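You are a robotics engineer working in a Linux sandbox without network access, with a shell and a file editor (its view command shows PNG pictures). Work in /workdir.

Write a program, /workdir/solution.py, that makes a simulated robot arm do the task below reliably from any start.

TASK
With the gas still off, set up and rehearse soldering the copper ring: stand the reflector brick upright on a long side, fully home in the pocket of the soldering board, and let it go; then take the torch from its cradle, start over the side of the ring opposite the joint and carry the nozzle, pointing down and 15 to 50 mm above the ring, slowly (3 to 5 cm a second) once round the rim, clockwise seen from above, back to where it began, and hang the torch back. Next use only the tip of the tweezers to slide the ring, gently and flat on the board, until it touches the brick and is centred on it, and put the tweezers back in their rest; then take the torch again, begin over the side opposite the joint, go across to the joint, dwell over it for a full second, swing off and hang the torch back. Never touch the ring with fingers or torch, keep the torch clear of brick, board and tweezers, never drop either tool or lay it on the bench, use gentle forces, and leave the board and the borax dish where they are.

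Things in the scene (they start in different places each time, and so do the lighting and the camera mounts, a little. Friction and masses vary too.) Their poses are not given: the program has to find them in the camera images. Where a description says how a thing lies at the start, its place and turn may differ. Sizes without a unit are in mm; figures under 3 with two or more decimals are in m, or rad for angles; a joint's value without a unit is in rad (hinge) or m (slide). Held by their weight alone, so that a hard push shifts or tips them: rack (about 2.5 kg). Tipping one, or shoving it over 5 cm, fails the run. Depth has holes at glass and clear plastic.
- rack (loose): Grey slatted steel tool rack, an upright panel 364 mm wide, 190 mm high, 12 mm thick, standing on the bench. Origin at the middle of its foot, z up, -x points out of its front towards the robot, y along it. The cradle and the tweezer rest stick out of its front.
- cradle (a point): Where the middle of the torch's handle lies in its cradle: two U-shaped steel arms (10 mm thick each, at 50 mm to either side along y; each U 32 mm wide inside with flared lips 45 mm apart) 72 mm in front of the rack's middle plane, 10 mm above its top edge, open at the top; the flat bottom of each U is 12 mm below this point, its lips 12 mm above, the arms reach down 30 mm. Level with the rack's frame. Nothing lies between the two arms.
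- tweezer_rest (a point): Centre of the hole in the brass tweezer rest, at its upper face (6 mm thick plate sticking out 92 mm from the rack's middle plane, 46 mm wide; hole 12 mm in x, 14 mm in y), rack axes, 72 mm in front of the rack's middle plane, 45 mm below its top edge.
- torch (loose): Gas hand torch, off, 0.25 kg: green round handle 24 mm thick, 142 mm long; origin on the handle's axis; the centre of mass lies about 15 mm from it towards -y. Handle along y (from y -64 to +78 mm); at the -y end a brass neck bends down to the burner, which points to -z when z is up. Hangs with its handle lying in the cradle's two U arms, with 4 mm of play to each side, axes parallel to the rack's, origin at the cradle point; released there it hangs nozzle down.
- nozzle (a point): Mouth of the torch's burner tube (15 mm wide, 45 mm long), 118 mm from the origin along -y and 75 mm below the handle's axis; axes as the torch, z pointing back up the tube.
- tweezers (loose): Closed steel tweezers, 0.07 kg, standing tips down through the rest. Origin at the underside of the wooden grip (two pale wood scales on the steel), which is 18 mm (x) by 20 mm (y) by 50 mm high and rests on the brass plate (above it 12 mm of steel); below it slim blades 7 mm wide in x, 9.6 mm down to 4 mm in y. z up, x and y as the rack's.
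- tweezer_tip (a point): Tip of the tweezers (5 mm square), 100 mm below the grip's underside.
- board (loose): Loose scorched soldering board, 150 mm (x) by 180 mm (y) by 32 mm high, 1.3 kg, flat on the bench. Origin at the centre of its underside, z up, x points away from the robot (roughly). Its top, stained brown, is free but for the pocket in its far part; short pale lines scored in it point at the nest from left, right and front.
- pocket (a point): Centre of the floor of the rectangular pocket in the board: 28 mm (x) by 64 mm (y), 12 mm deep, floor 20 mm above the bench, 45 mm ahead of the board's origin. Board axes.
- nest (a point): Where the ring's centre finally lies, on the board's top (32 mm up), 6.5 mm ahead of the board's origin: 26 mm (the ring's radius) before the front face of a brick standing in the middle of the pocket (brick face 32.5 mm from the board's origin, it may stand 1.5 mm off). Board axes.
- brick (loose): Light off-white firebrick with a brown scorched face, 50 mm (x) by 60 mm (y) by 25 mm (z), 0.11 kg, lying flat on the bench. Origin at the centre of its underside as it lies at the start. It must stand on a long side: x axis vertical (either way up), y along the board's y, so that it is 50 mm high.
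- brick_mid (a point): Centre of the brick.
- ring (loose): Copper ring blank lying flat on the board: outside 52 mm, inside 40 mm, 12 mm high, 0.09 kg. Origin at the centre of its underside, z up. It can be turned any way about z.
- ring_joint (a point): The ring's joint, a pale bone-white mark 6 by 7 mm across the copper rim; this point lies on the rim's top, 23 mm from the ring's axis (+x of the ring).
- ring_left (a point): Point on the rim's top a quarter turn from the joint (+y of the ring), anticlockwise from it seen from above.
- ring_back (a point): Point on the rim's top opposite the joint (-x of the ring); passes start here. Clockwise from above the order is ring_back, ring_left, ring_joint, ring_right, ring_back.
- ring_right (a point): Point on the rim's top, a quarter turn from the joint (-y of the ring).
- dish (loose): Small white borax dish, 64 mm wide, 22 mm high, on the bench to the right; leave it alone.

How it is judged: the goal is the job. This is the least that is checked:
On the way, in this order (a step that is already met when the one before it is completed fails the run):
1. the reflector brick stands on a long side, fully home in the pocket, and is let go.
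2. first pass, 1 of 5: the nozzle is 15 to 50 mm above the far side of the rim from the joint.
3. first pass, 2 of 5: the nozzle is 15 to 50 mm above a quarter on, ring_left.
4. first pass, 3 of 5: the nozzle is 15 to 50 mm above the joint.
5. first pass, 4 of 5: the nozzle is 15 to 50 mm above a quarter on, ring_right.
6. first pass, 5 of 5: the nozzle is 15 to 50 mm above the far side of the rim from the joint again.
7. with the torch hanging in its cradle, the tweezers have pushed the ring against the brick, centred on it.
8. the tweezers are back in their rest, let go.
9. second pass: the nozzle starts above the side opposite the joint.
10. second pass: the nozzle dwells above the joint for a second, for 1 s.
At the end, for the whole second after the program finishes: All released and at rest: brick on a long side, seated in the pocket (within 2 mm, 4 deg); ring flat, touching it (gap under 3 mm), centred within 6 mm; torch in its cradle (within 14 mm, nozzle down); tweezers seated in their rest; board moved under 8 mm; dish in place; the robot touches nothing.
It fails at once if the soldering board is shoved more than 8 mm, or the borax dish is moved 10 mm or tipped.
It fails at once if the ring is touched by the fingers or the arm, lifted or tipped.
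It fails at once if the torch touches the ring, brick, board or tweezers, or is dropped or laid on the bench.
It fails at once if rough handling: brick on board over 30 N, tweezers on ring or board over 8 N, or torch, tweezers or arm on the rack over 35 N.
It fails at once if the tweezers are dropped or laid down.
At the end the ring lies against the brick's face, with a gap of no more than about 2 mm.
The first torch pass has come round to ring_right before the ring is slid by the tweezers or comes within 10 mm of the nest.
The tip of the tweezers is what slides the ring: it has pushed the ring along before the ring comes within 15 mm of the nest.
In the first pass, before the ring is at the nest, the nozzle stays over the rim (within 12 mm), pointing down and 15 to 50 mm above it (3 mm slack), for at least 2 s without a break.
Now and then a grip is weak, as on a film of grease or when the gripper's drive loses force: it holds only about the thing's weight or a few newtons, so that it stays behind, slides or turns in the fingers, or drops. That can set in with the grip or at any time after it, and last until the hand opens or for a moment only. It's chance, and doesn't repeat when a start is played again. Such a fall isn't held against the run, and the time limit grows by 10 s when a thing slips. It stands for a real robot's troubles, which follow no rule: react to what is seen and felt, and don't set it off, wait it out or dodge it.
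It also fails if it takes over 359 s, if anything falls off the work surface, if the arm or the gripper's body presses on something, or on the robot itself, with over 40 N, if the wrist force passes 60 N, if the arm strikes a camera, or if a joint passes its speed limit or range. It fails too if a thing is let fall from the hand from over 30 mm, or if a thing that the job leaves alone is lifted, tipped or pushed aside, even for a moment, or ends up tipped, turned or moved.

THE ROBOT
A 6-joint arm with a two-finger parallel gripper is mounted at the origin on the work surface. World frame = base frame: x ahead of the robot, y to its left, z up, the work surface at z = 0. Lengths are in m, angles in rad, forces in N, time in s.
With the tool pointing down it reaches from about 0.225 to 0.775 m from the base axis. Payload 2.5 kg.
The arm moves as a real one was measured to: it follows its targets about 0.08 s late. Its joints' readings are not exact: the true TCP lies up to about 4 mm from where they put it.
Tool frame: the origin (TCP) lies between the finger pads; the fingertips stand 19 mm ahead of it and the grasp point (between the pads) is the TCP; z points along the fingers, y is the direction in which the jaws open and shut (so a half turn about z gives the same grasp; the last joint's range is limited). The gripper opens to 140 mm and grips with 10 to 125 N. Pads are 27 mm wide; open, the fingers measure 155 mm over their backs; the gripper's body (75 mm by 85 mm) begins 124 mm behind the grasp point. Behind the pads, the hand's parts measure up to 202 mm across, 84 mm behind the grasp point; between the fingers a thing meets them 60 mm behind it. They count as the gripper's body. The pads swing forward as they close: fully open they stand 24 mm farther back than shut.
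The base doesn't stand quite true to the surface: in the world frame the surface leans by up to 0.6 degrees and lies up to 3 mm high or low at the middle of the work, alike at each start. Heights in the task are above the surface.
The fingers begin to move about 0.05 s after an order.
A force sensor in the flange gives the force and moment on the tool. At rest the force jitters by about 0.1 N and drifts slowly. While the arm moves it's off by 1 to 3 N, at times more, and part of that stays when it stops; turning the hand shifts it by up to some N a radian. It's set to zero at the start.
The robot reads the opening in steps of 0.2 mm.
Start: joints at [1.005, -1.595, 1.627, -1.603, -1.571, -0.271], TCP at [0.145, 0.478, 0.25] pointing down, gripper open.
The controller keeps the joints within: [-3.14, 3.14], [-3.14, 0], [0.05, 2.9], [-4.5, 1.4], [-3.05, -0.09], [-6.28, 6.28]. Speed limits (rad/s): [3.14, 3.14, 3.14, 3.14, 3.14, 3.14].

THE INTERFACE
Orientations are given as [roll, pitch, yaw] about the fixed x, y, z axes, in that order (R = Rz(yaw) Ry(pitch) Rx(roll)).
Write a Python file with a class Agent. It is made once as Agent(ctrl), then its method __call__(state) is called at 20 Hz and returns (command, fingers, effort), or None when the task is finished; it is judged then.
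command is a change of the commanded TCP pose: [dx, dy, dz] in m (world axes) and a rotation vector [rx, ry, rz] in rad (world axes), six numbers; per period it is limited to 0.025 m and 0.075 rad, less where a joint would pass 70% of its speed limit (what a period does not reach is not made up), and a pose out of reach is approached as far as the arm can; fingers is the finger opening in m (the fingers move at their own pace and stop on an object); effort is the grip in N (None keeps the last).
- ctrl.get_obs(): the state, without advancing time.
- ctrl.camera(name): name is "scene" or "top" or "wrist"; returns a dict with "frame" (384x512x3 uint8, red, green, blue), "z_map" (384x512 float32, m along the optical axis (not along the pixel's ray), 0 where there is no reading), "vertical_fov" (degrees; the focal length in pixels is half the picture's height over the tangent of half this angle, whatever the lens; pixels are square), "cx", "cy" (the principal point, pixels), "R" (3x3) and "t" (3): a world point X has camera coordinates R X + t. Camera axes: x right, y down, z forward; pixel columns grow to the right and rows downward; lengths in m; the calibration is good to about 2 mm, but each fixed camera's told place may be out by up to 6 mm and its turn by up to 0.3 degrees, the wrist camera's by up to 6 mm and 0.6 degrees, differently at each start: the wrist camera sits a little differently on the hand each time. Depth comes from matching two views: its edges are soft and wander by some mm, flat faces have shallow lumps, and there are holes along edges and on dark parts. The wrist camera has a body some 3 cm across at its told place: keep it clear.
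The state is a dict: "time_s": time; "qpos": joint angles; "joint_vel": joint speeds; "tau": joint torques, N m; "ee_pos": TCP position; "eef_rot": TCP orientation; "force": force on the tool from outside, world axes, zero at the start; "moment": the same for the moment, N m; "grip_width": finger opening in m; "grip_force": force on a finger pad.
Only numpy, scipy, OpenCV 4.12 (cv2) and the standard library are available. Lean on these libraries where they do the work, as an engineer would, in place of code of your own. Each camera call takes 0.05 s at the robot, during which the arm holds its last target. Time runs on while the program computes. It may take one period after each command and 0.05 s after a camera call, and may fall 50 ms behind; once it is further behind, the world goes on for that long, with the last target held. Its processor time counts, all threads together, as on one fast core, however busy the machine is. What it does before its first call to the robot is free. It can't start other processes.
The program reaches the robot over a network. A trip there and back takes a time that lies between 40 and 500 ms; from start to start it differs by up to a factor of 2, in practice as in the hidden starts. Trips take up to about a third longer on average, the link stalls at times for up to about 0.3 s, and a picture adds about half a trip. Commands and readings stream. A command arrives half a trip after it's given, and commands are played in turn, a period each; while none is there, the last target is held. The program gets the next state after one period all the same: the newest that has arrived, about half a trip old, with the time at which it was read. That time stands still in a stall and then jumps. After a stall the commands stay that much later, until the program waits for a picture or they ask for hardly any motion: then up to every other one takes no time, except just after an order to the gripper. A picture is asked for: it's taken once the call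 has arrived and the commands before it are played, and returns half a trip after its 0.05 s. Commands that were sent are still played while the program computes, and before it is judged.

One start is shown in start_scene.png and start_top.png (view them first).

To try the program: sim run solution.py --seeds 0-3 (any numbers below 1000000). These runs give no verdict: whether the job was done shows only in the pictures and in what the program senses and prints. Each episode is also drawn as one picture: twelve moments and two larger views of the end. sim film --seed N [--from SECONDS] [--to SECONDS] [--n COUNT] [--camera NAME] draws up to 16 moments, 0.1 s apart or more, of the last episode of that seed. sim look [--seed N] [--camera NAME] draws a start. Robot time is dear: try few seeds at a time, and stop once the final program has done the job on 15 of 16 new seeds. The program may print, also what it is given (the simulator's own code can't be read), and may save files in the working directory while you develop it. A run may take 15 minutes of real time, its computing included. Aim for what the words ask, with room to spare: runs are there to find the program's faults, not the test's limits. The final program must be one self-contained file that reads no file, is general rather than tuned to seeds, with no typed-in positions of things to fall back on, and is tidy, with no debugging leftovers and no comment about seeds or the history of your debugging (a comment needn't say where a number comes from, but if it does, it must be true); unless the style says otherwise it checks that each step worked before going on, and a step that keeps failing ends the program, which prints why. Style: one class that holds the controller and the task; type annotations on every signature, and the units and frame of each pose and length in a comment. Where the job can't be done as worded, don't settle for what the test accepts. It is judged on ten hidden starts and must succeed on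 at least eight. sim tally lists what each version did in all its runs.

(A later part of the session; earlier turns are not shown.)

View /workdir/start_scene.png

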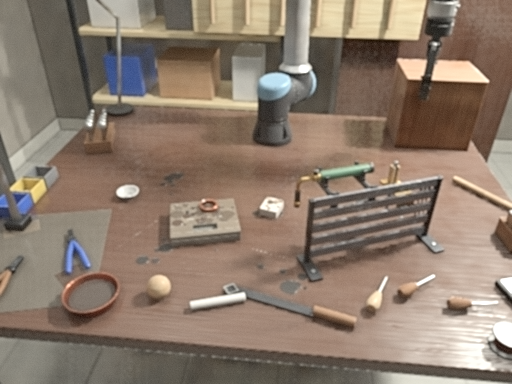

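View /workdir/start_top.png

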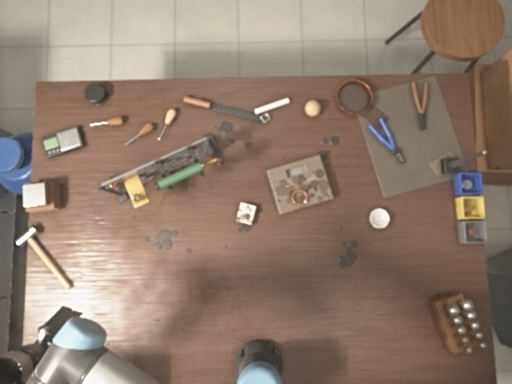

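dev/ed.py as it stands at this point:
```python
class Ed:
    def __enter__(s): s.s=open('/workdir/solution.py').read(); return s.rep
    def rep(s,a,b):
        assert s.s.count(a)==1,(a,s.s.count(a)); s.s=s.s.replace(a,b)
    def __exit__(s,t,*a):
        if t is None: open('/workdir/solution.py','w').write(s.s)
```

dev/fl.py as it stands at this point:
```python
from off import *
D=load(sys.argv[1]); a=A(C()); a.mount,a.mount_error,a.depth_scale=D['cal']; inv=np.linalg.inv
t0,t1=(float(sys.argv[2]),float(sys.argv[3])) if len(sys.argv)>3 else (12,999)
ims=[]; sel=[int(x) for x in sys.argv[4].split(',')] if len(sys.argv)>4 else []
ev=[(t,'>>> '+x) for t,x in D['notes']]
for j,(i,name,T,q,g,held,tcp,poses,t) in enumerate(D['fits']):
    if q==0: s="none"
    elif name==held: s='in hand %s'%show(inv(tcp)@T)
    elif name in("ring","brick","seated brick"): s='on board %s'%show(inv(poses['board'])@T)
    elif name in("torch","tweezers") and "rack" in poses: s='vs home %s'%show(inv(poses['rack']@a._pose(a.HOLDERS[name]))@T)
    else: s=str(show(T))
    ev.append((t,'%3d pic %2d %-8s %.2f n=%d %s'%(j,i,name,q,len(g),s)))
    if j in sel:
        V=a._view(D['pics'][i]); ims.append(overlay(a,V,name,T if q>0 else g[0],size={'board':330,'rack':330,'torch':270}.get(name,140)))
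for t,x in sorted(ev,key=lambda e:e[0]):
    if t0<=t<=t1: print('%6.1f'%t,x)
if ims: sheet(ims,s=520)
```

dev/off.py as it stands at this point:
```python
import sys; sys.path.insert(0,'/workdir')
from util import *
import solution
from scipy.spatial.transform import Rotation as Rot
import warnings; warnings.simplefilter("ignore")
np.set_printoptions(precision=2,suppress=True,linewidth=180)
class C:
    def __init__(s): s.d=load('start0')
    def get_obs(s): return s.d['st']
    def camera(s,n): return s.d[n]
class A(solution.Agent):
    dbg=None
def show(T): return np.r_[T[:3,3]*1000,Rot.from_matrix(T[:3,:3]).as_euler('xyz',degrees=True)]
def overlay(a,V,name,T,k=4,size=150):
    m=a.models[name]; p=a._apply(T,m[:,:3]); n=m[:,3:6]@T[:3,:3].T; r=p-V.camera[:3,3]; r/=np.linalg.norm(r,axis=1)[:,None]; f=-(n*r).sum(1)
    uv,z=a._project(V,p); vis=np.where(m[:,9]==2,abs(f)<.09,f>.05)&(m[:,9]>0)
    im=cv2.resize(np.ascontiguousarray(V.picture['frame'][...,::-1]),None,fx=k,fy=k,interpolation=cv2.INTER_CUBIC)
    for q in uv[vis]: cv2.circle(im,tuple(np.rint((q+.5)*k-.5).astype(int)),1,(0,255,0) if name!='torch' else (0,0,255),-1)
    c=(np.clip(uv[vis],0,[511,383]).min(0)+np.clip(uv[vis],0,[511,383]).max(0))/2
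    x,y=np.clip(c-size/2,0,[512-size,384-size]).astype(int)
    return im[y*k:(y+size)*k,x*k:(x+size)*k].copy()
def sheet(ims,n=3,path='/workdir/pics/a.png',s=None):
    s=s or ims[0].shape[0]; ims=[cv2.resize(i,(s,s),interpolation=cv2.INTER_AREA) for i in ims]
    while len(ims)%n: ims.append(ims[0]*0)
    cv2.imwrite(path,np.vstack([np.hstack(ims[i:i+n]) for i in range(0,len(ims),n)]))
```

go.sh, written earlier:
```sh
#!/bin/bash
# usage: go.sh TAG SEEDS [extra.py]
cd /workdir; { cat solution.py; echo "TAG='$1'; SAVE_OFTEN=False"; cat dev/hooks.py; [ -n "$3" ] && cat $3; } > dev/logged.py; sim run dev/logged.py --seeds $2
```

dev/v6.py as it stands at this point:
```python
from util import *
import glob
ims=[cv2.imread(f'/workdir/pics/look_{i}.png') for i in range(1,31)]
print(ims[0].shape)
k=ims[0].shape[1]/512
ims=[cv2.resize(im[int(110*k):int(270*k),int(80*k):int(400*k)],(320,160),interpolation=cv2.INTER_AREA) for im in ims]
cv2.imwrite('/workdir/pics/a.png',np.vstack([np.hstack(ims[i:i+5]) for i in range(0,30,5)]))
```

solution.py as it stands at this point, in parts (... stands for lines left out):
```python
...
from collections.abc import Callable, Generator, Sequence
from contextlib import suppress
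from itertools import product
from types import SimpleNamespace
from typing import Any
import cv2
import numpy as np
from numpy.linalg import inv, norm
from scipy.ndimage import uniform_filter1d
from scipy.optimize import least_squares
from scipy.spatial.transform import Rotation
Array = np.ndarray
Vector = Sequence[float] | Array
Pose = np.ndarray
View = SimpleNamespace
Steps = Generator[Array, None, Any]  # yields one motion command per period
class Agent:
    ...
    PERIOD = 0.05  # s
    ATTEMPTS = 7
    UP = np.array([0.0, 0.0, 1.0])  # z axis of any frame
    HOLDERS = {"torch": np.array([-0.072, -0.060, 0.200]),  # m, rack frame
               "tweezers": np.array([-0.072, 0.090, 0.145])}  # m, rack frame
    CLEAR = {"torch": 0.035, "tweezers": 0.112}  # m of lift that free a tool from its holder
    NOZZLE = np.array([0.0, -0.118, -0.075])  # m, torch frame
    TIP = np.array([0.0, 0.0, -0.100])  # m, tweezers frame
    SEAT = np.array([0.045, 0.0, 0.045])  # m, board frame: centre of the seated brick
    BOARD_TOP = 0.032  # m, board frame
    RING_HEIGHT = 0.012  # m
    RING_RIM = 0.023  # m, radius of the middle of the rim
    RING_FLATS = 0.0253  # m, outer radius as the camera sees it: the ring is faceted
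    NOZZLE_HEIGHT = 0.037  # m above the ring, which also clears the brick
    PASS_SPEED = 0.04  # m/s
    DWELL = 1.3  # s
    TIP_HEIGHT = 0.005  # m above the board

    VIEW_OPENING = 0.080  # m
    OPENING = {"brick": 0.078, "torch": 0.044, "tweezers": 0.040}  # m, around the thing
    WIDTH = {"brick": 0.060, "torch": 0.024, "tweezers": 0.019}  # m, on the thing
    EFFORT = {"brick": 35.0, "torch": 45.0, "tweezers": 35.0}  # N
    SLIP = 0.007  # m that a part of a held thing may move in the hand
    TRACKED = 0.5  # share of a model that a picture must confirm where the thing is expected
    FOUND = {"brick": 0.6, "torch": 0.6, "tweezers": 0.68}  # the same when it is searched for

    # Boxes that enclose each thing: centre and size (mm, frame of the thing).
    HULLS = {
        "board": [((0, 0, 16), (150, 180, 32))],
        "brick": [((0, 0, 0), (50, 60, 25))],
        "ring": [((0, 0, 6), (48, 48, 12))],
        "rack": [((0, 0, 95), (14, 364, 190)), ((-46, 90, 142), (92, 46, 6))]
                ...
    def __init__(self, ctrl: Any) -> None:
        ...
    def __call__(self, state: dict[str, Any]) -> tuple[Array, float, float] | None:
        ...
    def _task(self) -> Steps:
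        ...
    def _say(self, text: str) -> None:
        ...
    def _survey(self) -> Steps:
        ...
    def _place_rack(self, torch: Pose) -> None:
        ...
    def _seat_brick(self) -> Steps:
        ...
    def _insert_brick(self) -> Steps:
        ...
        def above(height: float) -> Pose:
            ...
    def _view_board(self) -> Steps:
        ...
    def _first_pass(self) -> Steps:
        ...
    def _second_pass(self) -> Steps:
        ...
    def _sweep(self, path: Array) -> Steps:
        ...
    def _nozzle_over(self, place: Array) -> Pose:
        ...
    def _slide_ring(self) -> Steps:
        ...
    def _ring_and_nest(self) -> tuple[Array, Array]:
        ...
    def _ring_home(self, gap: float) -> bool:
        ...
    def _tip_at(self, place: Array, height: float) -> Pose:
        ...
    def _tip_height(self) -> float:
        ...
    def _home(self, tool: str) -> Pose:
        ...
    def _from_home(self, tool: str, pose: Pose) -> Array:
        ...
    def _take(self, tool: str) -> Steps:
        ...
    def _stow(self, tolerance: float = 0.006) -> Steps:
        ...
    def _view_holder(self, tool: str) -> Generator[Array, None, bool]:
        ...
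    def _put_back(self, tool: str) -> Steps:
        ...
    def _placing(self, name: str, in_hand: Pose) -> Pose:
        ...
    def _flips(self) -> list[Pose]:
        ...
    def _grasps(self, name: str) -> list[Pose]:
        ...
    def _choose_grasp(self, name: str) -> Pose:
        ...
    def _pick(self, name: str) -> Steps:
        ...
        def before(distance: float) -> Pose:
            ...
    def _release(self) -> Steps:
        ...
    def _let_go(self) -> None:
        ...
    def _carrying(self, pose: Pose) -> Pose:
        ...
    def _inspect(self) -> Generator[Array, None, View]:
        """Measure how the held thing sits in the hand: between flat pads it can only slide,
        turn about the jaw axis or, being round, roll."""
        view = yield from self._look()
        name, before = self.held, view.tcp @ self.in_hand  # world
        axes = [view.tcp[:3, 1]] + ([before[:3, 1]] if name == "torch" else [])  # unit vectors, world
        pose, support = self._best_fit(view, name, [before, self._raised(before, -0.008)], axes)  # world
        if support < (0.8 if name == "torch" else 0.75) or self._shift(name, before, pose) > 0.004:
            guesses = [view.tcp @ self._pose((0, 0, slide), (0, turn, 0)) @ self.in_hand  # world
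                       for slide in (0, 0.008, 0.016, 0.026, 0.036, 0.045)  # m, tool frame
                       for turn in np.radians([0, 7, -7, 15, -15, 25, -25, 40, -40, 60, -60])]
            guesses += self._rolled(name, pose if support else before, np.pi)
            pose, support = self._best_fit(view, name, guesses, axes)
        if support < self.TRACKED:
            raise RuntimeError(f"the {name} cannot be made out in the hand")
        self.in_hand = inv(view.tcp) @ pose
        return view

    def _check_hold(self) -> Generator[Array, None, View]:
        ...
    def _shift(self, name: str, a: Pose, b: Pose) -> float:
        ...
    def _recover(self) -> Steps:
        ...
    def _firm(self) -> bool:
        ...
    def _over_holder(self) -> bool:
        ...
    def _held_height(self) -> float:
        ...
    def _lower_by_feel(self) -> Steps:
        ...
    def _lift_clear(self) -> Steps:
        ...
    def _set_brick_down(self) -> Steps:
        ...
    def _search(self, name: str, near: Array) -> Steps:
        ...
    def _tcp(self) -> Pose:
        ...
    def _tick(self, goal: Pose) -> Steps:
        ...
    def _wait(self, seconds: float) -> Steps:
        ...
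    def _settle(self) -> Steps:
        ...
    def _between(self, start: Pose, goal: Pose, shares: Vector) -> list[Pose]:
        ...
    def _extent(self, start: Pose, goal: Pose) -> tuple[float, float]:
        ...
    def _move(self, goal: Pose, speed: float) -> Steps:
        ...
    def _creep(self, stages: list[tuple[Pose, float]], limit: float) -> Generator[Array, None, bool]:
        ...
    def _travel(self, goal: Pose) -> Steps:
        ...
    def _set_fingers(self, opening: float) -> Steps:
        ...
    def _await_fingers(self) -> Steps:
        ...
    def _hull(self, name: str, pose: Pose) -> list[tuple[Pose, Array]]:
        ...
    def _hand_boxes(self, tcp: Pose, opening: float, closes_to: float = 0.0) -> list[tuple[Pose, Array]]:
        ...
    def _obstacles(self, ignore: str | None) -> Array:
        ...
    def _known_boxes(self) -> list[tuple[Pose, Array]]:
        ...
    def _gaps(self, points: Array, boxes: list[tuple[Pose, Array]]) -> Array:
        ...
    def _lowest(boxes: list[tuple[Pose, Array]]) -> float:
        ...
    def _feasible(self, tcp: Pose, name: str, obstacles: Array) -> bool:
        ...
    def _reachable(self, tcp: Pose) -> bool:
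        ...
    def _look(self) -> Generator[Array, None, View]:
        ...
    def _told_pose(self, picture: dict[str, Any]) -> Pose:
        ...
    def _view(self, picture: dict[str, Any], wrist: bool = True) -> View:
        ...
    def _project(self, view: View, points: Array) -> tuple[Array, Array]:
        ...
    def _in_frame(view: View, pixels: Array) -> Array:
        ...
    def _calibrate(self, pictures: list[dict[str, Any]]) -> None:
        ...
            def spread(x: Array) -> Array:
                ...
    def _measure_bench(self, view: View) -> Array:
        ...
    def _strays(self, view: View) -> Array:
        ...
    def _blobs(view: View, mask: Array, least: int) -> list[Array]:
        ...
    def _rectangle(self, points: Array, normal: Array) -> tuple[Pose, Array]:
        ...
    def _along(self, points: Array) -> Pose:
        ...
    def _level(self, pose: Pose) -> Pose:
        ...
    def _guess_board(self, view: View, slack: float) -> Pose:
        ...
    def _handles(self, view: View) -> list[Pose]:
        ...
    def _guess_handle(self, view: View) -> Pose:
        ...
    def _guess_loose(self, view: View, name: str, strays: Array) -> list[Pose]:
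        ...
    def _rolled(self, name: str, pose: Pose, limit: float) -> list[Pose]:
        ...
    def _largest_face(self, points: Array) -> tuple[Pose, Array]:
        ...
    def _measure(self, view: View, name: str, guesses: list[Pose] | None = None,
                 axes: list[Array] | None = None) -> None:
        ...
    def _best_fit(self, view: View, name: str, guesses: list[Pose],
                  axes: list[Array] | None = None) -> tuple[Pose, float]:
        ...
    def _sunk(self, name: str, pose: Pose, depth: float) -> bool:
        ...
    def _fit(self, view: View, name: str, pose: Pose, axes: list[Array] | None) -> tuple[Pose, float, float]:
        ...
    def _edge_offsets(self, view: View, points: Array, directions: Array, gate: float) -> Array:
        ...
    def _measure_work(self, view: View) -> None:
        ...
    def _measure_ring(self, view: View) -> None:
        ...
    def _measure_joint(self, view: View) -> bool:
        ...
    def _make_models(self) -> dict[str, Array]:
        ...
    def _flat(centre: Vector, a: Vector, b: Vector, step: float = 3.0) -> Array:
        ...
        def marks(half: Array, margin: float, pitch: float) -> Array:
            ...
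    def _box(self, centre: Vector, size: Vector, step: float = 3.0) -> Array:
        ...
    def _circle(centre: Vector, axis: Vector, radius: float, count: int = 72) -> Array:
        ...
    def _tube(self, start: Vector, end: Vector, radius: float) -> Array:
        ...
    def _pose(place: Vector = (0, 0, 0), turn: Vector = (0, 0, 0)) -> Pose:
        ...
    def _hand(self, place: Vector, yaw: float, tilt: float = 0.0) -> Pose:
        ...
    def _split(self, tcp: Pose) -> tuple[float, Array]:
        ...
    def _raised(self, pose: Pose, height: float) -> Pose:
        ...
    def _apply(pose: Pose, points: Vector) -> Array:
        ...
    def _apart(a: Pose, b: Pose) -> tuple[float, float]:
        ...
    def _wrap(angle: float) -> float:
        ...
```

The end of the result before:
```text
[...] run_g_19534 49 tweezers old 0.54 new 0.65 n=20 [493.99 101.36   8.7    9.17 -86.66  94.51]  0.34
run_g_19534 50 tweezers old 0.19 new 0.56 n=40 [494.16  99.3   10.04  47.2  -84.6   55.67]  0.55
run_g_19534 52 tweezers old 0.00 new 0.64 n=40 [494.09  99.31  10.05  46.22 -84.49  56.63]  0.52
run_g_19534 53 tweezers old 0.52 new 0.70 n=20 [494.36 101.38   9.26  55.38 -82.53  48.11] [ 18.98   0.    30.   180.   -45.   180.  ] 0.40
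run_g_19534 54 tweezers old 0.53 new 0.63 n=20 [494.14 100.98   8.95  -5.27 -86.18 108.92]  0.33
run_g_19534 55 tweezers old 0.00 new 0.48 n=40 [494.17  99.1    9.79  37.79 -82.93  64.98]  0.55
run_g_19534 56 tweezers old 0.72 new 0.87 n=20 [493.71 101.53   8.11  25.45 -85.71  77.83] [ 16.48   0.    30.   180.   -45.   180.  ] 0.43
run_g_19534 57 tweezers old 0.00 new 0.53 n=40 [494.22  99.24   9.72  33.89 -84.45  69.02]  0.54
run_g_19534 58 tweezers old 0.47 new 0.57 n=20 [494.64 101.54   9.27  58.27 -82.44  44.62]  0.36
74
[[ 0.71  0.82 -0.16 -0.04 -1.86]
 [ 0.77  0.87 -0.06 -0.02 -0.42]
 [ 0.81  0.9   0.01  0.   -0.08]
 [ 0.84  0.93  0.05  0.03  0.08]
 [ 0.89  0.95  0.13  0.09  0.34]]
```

```bash
cd /workdir/dev && python - <<'E'
from ed import Ed
with Ed() as rep:
    rep('"tweezers": 0.68}','"tweezers": 0.5}')
    rep('(0.8 if name == "torch" else 0.75)','(0.75 if name == "brick" else 0.8)')
E
cd ..; awk 'length>120{print NR": "length": "$0}' solution.py; time sim run solution.py --seeds 100-103
```

```text
seed 100: ran (208.29 s, 3.94 s of it while the program computed)
  peaks (forces smoothed over 0.04 s; joint_speed as a share of its limit): {'wrist_N': 9.37, 'joint_speed': 0.48}
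  printed:
    [ 17.2 s] survey the bench: done
    [ 48.0 s] seat the brick: done
    [ 56.9 s] first pass: the grip on the torch went weak
    [ 70.3 s] first pass: the grip on the torch went weak
    [ 97.8 s] first pass: done
    [112.3 s] hang the torch: done
    [143.3 s] slide the ring: done
    [164.4 s] put the tweezers back: done
    [192.3 s] second pass: done
    [206.4 s] hang the torch again: done
    [206.4 s] finished
seed 101: ran (165.1 s, 2.3 s of it while the program computed)
  peaks (forces smoothed over 0.04 s; joint_speed as a share of its limit): {'wrist_N': 11.63, 'joint_speed': 0.53}
  printed:
    [ 15.4 s] survey the bench: done
    [ 43.4 s] seat the brick: done
    [ 63.0 s] first pass: done
    [ 75.5 s] hang the torch: done
    [108.8 s] slide the ring: done
    [127.6 s] put the tweezers back: done
    [151.1 s] second pass: done
    [163.4 s] hang the torch again: done
    [163.4 s] finished
seed 102: ran (162.72 s, 2.24 s of it while the program computed)
  peaks (forces smoothed over 0.04 s; joint_speed as a share of its limit): {'wrist_N': 13.18, 'joint_speed': 0.52}
  printed:
    [ 15.1 s] survey the bench: done
    [ 43.0 s] seat the brick: done
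    [ 63.4 s] first pass: done
    [ 76.1 s] hang the torch: done
    [104.6 s] slide the ring: done
    [124.0 s] put the tweezers back: done
    [148.6 s] second pass: done
    [161.0 s] hang the torch again: done
    [161.0 s] finished
seed 103: ran (173.91 s, 2.39 s of it while the program computed)
  peaks (forces smoothed over 0.04 s; joint_speed as a share of its limit): {'wrist_N': 8.82, 'joint_speed': 0.48}
  printed:
    [ 15.2 s] survey the bench: done
    [ 43.3 s] seat the brick: done
    [ 63.9 s] first pass: done
    [ 76.9 s] hang the torch: done
    [116.3 s] slide the ring: done
    [135.5 s] put the tweezers back: done
    [160.0 s] second pass: done
    [172.1 s] hang the torch again: done
    [172.1 s] finished
seed 100 drawn, picture: /workdir/pics/film_38_100.png
seed 101 drawn, picture: /workdir/pics/film_38_101.png
seed 102 drawn, picture: /workdir/pics/film_38_102.png
seed 103 drawn, picture: /workdir/pics/film_38_103.png
4 run

real	4m38.055s
user	0m0.033s
sys	0m0.009s
```

View /workdir/pics/film_38_100.png

View /workdir/pics/film_38_103.png

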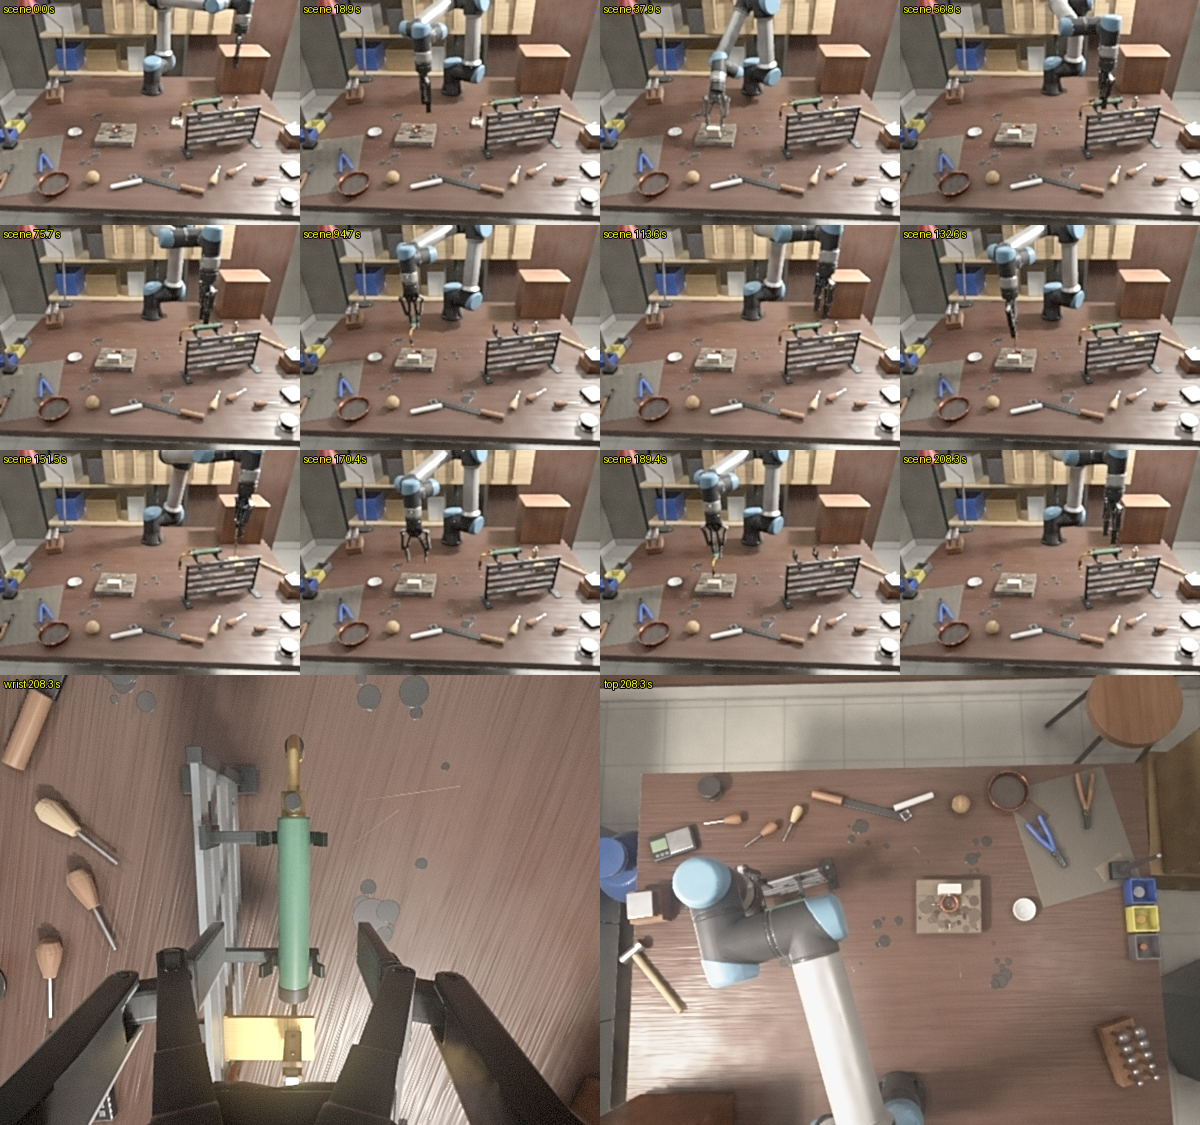

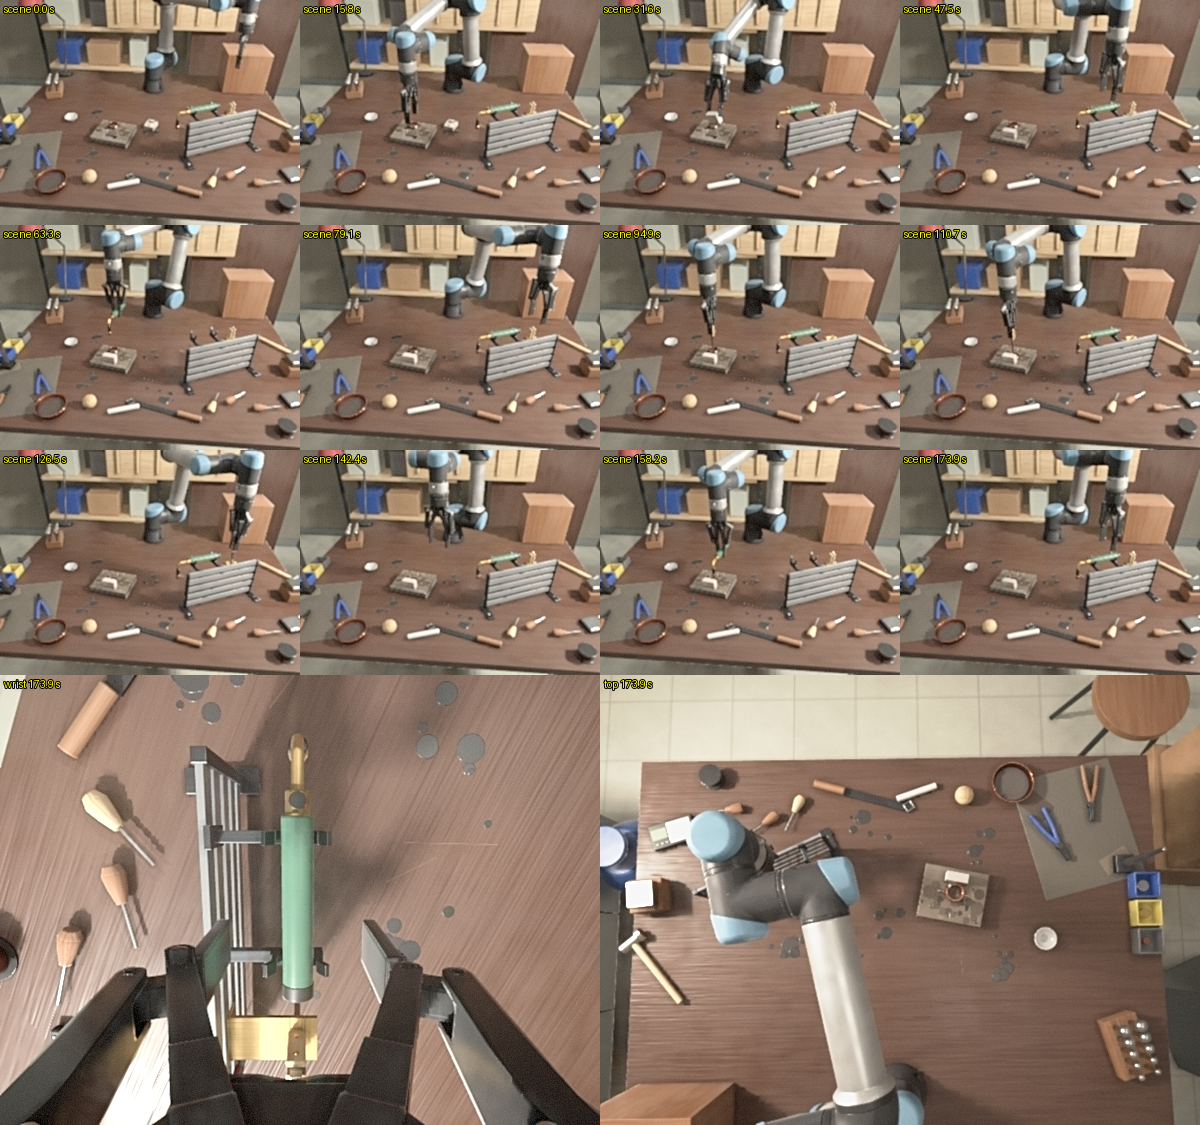

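```bash
cd /workdir/dev && cat > stop.py <<'E'

_Logged=Agent
class Agent(_Logged):
    def _say(s,t):
        super()._say(t)
        if t=='slide the ring: done': s.steps=iter(())
E
cd ..; dev/go.sh h 103 dev/stop.py; cd dev; K=$(basename $(ls ../data/run_h_*.pkl) .pkl); python fl.py $K 80 125; python - $K <<'E'
from off import *
D=load(sys.argv[1]); L=[(st['time_s'],*st['force'],*st['ee_pos']) for st,T,o,h in D['log'] if h=='tweezers']; L=np.array(L); L=L[L[:,6]<L[:,6].min()+.003]
import matplotlib; matplotlib.use('Agg'); import matplotlib.pyplot as P
f,ax=P.subplots(2,1,figsize=(12,6),sharex=True); ax[0].plot(L[:,0],L[:,1:4]-L[:5,1:4].mean(0)); ax[0].grid(); ax[1].plot(L[:,0],(L[:,4:6]-L[0,4:6])*1000); ax[1].grid(); f.savefig('/workdir/pics/a.png')
E
```

```text
seed 103: ran (108.35 s, 1.42 s of it while the program computed)
  peaks (forces smoothed over 0.04 s; joint_speed as a share of its limit): {'wrist_N': 8.5, 'joint_speed': 0.49}
  printed:
    key 7791
    [ 15.2 s] survey the bench: done
    [ 43.4 s] seat the brick: done
    [ 64.1 s] first pass: done
    [ 76.9 s] hang the torch: done
    [106.8 s] slide the ring: done
seed 103 drawn, picture: /workdir/pics/film_39_103.png
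1 run
  85.2  31 pic 18 tweezers 0.88 n=2 in hand [  -0.69    0.84   29.31 -179.93    0.    -90.  ]
  90.4  32 pic 19 tweezers 0.91 n=2 in hand [ -0.44   0.15  30.32 179.71   0.   -90.  ]
  90.4  33 pic 19 board    0.84 n=1 [ 531.37 -161.6     1.08   -0.21    0.96  -11.81]
  90.4  34 pic 19 seated brick 0.92 n=1 on board [44.02  1.   44.66  0.    0.    0.75]
  90.4  35 pic 19 ring     0.81 n=1 on board [-38.17 -17.47  30.85   0.     0.    -0.  ]
 100.1  36 pic 20 tweezers 0.95 n=2 in hand [  -0.63    0.26   29.98 -179.85    0.    -90.  ]
 100.1  37 pic 20 board    0.91 n=1 [ 531.52 -161.56    1.5    -0.35    0.69  -11.68]
 100.1  38 pic 20 seated brick 0.89 n=1 on board [44.44  0.88 44.48  0.    0.    0.65]
 100.1  39 pic 20 ring     0.96 n=1 on board [ 1.36  1.   31.52 -0.    0.    0.  ]
 105.9  40 pic 21 tweezers 0.93 n=2 in hand [  -0.57    0.23   29.74 -180.      0.    -90.  ]
 105.9  41 pic 21 board    0.91 n=1 [ 531.6  -161.34    1.61   -0.18    0.85  -11.8 ]
 105.9  42 pic 21 seated brick 0.90 n=1 on board [45.34  0.73 44.85  0.    0.    1.01]
 105.9  43 pic 21 ring     0.98 n=1 on board [ 6.86  1.29 31.77  0.    0.    0.  ]
 106.8 >>> slide the ring: done
Traceback (most recent call last):
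  File "<stdin>", line 3, in <module>
ModuleNotFoundError: No module named 'matplotlib'
```

```bash
cd /workdir/dev && python - <<'E'
from off import *
import glob,os; inv=np.linalg.inv
for f in sorted(glob.glob('../data/run_[b-h]*.pkl')):
    key=os.path.basename(f)[:-4]; D=load(key)
    R=[(f[8],(inv(f[7]['board'])@f[2])[:2,3]*1000,(inv(f[7]['board'])@f[7]['seated brick'])[:2,3]*1000,f[5]) for f in D['fits'] if f[1]=='ring' and 'seated brick' in f[7]]
    L=np.array([(st['time_s'],*st['force'],*st['ee_pos']) for st,T,o,h in D['log']])
    for p,r in zip(R,R[1:]):
        if r[3]=='tweezers' and p[3]=='tweezers':
            m=L[(L[:,0]>p[0])&(L[:,0]<r[0])]; m=m[m[:,6]<m[:,6].min()+.001]; F=m[:,1:3]-np.median(m[-12:,1:3],axis=0); F=(F[1:]+F[:-1])/2
            print(key,'%.0f'%r[0],'ring',p[1],'->',r[1],'brick x %.2f -> %.2f gap %.2f'%(p[2][0],r[2][0],r[2][0]-37.8-r[1][0]),'peak %.1f'%np.linalg.norm(F,axis=1).max())
        elif p[3]=='tweezers': print('      empty hand: ring',r[1],'brick',r[2],'gap %.2f'%(r[2][0]-37.8-r[1][0]))
E
```

```text
run_b_150 94 ring [-34.83   0.42] -> [ 1.36 -1.85] brick x 44.62 -> 44.78 gap 5.62 peak 1.5
run_b_150 100 ring [ 1.36 -1.85] -> [7.26 1.05] brick x 44.78 -> 46.14 gap 1.08 peak 1.6
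run_b_19534 133 ring [-22.81   7.65] -> [0.47 0.65] brick x 44.46 -> 44.50 gap 6.23 peak 1.4
run_b_19534 140 ring [0.47 0.65] -> [ 7.66 -0.03] brick x 44.50 -> 45.43 gap -0.03 peak 0.9
      empty hand: ring [ 7.73 -0.82] brick [45.28  0.33] gap -0.25
run_b_4732 92 ring [-22.49  17.64] -> [ 1.58 -0.6 ] brick x 44.61 -> 44.56 gap 5.18 peak 1.1
run_b_4732 98 ring [ 1.58 -0.6 ] -> [6.63 0.39] brick x 44.56 -> 44.59 gap 0.15 peak 1.2
      empty hand: ring [ 6.49 -0.27] brick [44.57  0.12] gap 0.28
run_b_4872 100 ring [-36.92   6.3 ] -> [1.05 0.65] brick x 44.46 -> 44.35 gap 5.50 peak 1.2
run_b_4872 106 ring [1.05 0.65] -> [7.15 0.59] brick x 44.35 -> 44.88 gap -0.07 peak 1.1
      empty hand: ring [ 6.98 -0.16] brick [44.81  0.34] gap 0.03
run_c_16060 147 ring [-40.1  -3.5] -> [ 0.54 -0.45] brick x 44.47 -> 44.46 gap 6.12 peak 1.5
run_c_16060 153 ring [ 0.54 -0.45] -> [ 8.04 -2.16] brick x 44.46 -> 46.39 gap 0.54 peak 2.0
run_c_6174 125 ring [-24.83   2.34] -> [0.91 1.64] brick x 44.51 -> 44.73 gap 6.01 peak 1.5
run_c_6174 131 ring [0.91 1.64] -> [ 6.79 -0.57] brick x 44.73 -> 44.88 gap 0.29 peak 1.0
      empty hand: ring [ 6.63 -1.22] brick [44.46  0.05] gap 0.03
run_d_19534 124 ring [-22.83   7.76] -> [-11.8    6.28] brick x 44.56 -> 44.53 gap 18.52 peak 0.9
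run_d_19534 132 ring [-11.8    6.28] -> [1.09 0.21] brick x 44.53 -> 44.68 gap 5.79 peak 1.3
run_d_19534 138 ring [1.09 0.21] -> [6.69 0.87] brick x 44.68 -> 44.61 gap 0.12 peak 1.2
      empty hand: ring [ 6.61 -0.07] brick [44.27  0.21] gap -0.14
run_e_4872 145 ring [-36.84   6.22] -> [1.86 0.49] brick x 44.57 -> 44.71 gap 5.05 peak 1.2
run_e_4872 151 ring [1.86 0.49] -> [7.68 0.67] brick x 44.71 -> 45.46 gap -0.02 peak 1.4
run_f_4732 153 ring [-22.73  17.31] -> [ 2.28 -1.1 ] brick x 44.28 -> 44.23 gap 4.14 peak 1.6
run_f_4732 158 ring [ 2.28 -1.1 ] -> [6.29 0.17] brick x 44.23 -> 44.42 gap 0.33 peak 1.1
run_f_6174 98 ring [-24.99   2.27] -> [1.31 1.32] brick x 44.18 -> 44.27 gap 5.17 peak 1.5
run_f_6174 104 ring [1.31 1.32] -> [6.74 1.07] brick x 44.27 -> 44.78 gap 0.25 peak 0.8
run_g_6174 98 ring [-24.92   2.16] -> [1.34 1.17] brick x 44.50 -> 44.70 gap 5.56 peak 1.3
run_g_6174 104 ring [1.34 1.17] -> [7.19 0.46] brick x 44.70 -> 45.30 gap 0.32 peak 0.9
run_h_7791 100 ring [-38.17 -17.47] -> [1.36 1.  ] brick x 44.02 -> 44.44 gap 5.28 peak 1.7
run_h_7791 106 ring [1.36 1.  ] -> [6.86 1.29] brick x 44.44 -> 45.34 gap 0.68 peak 1.3
```

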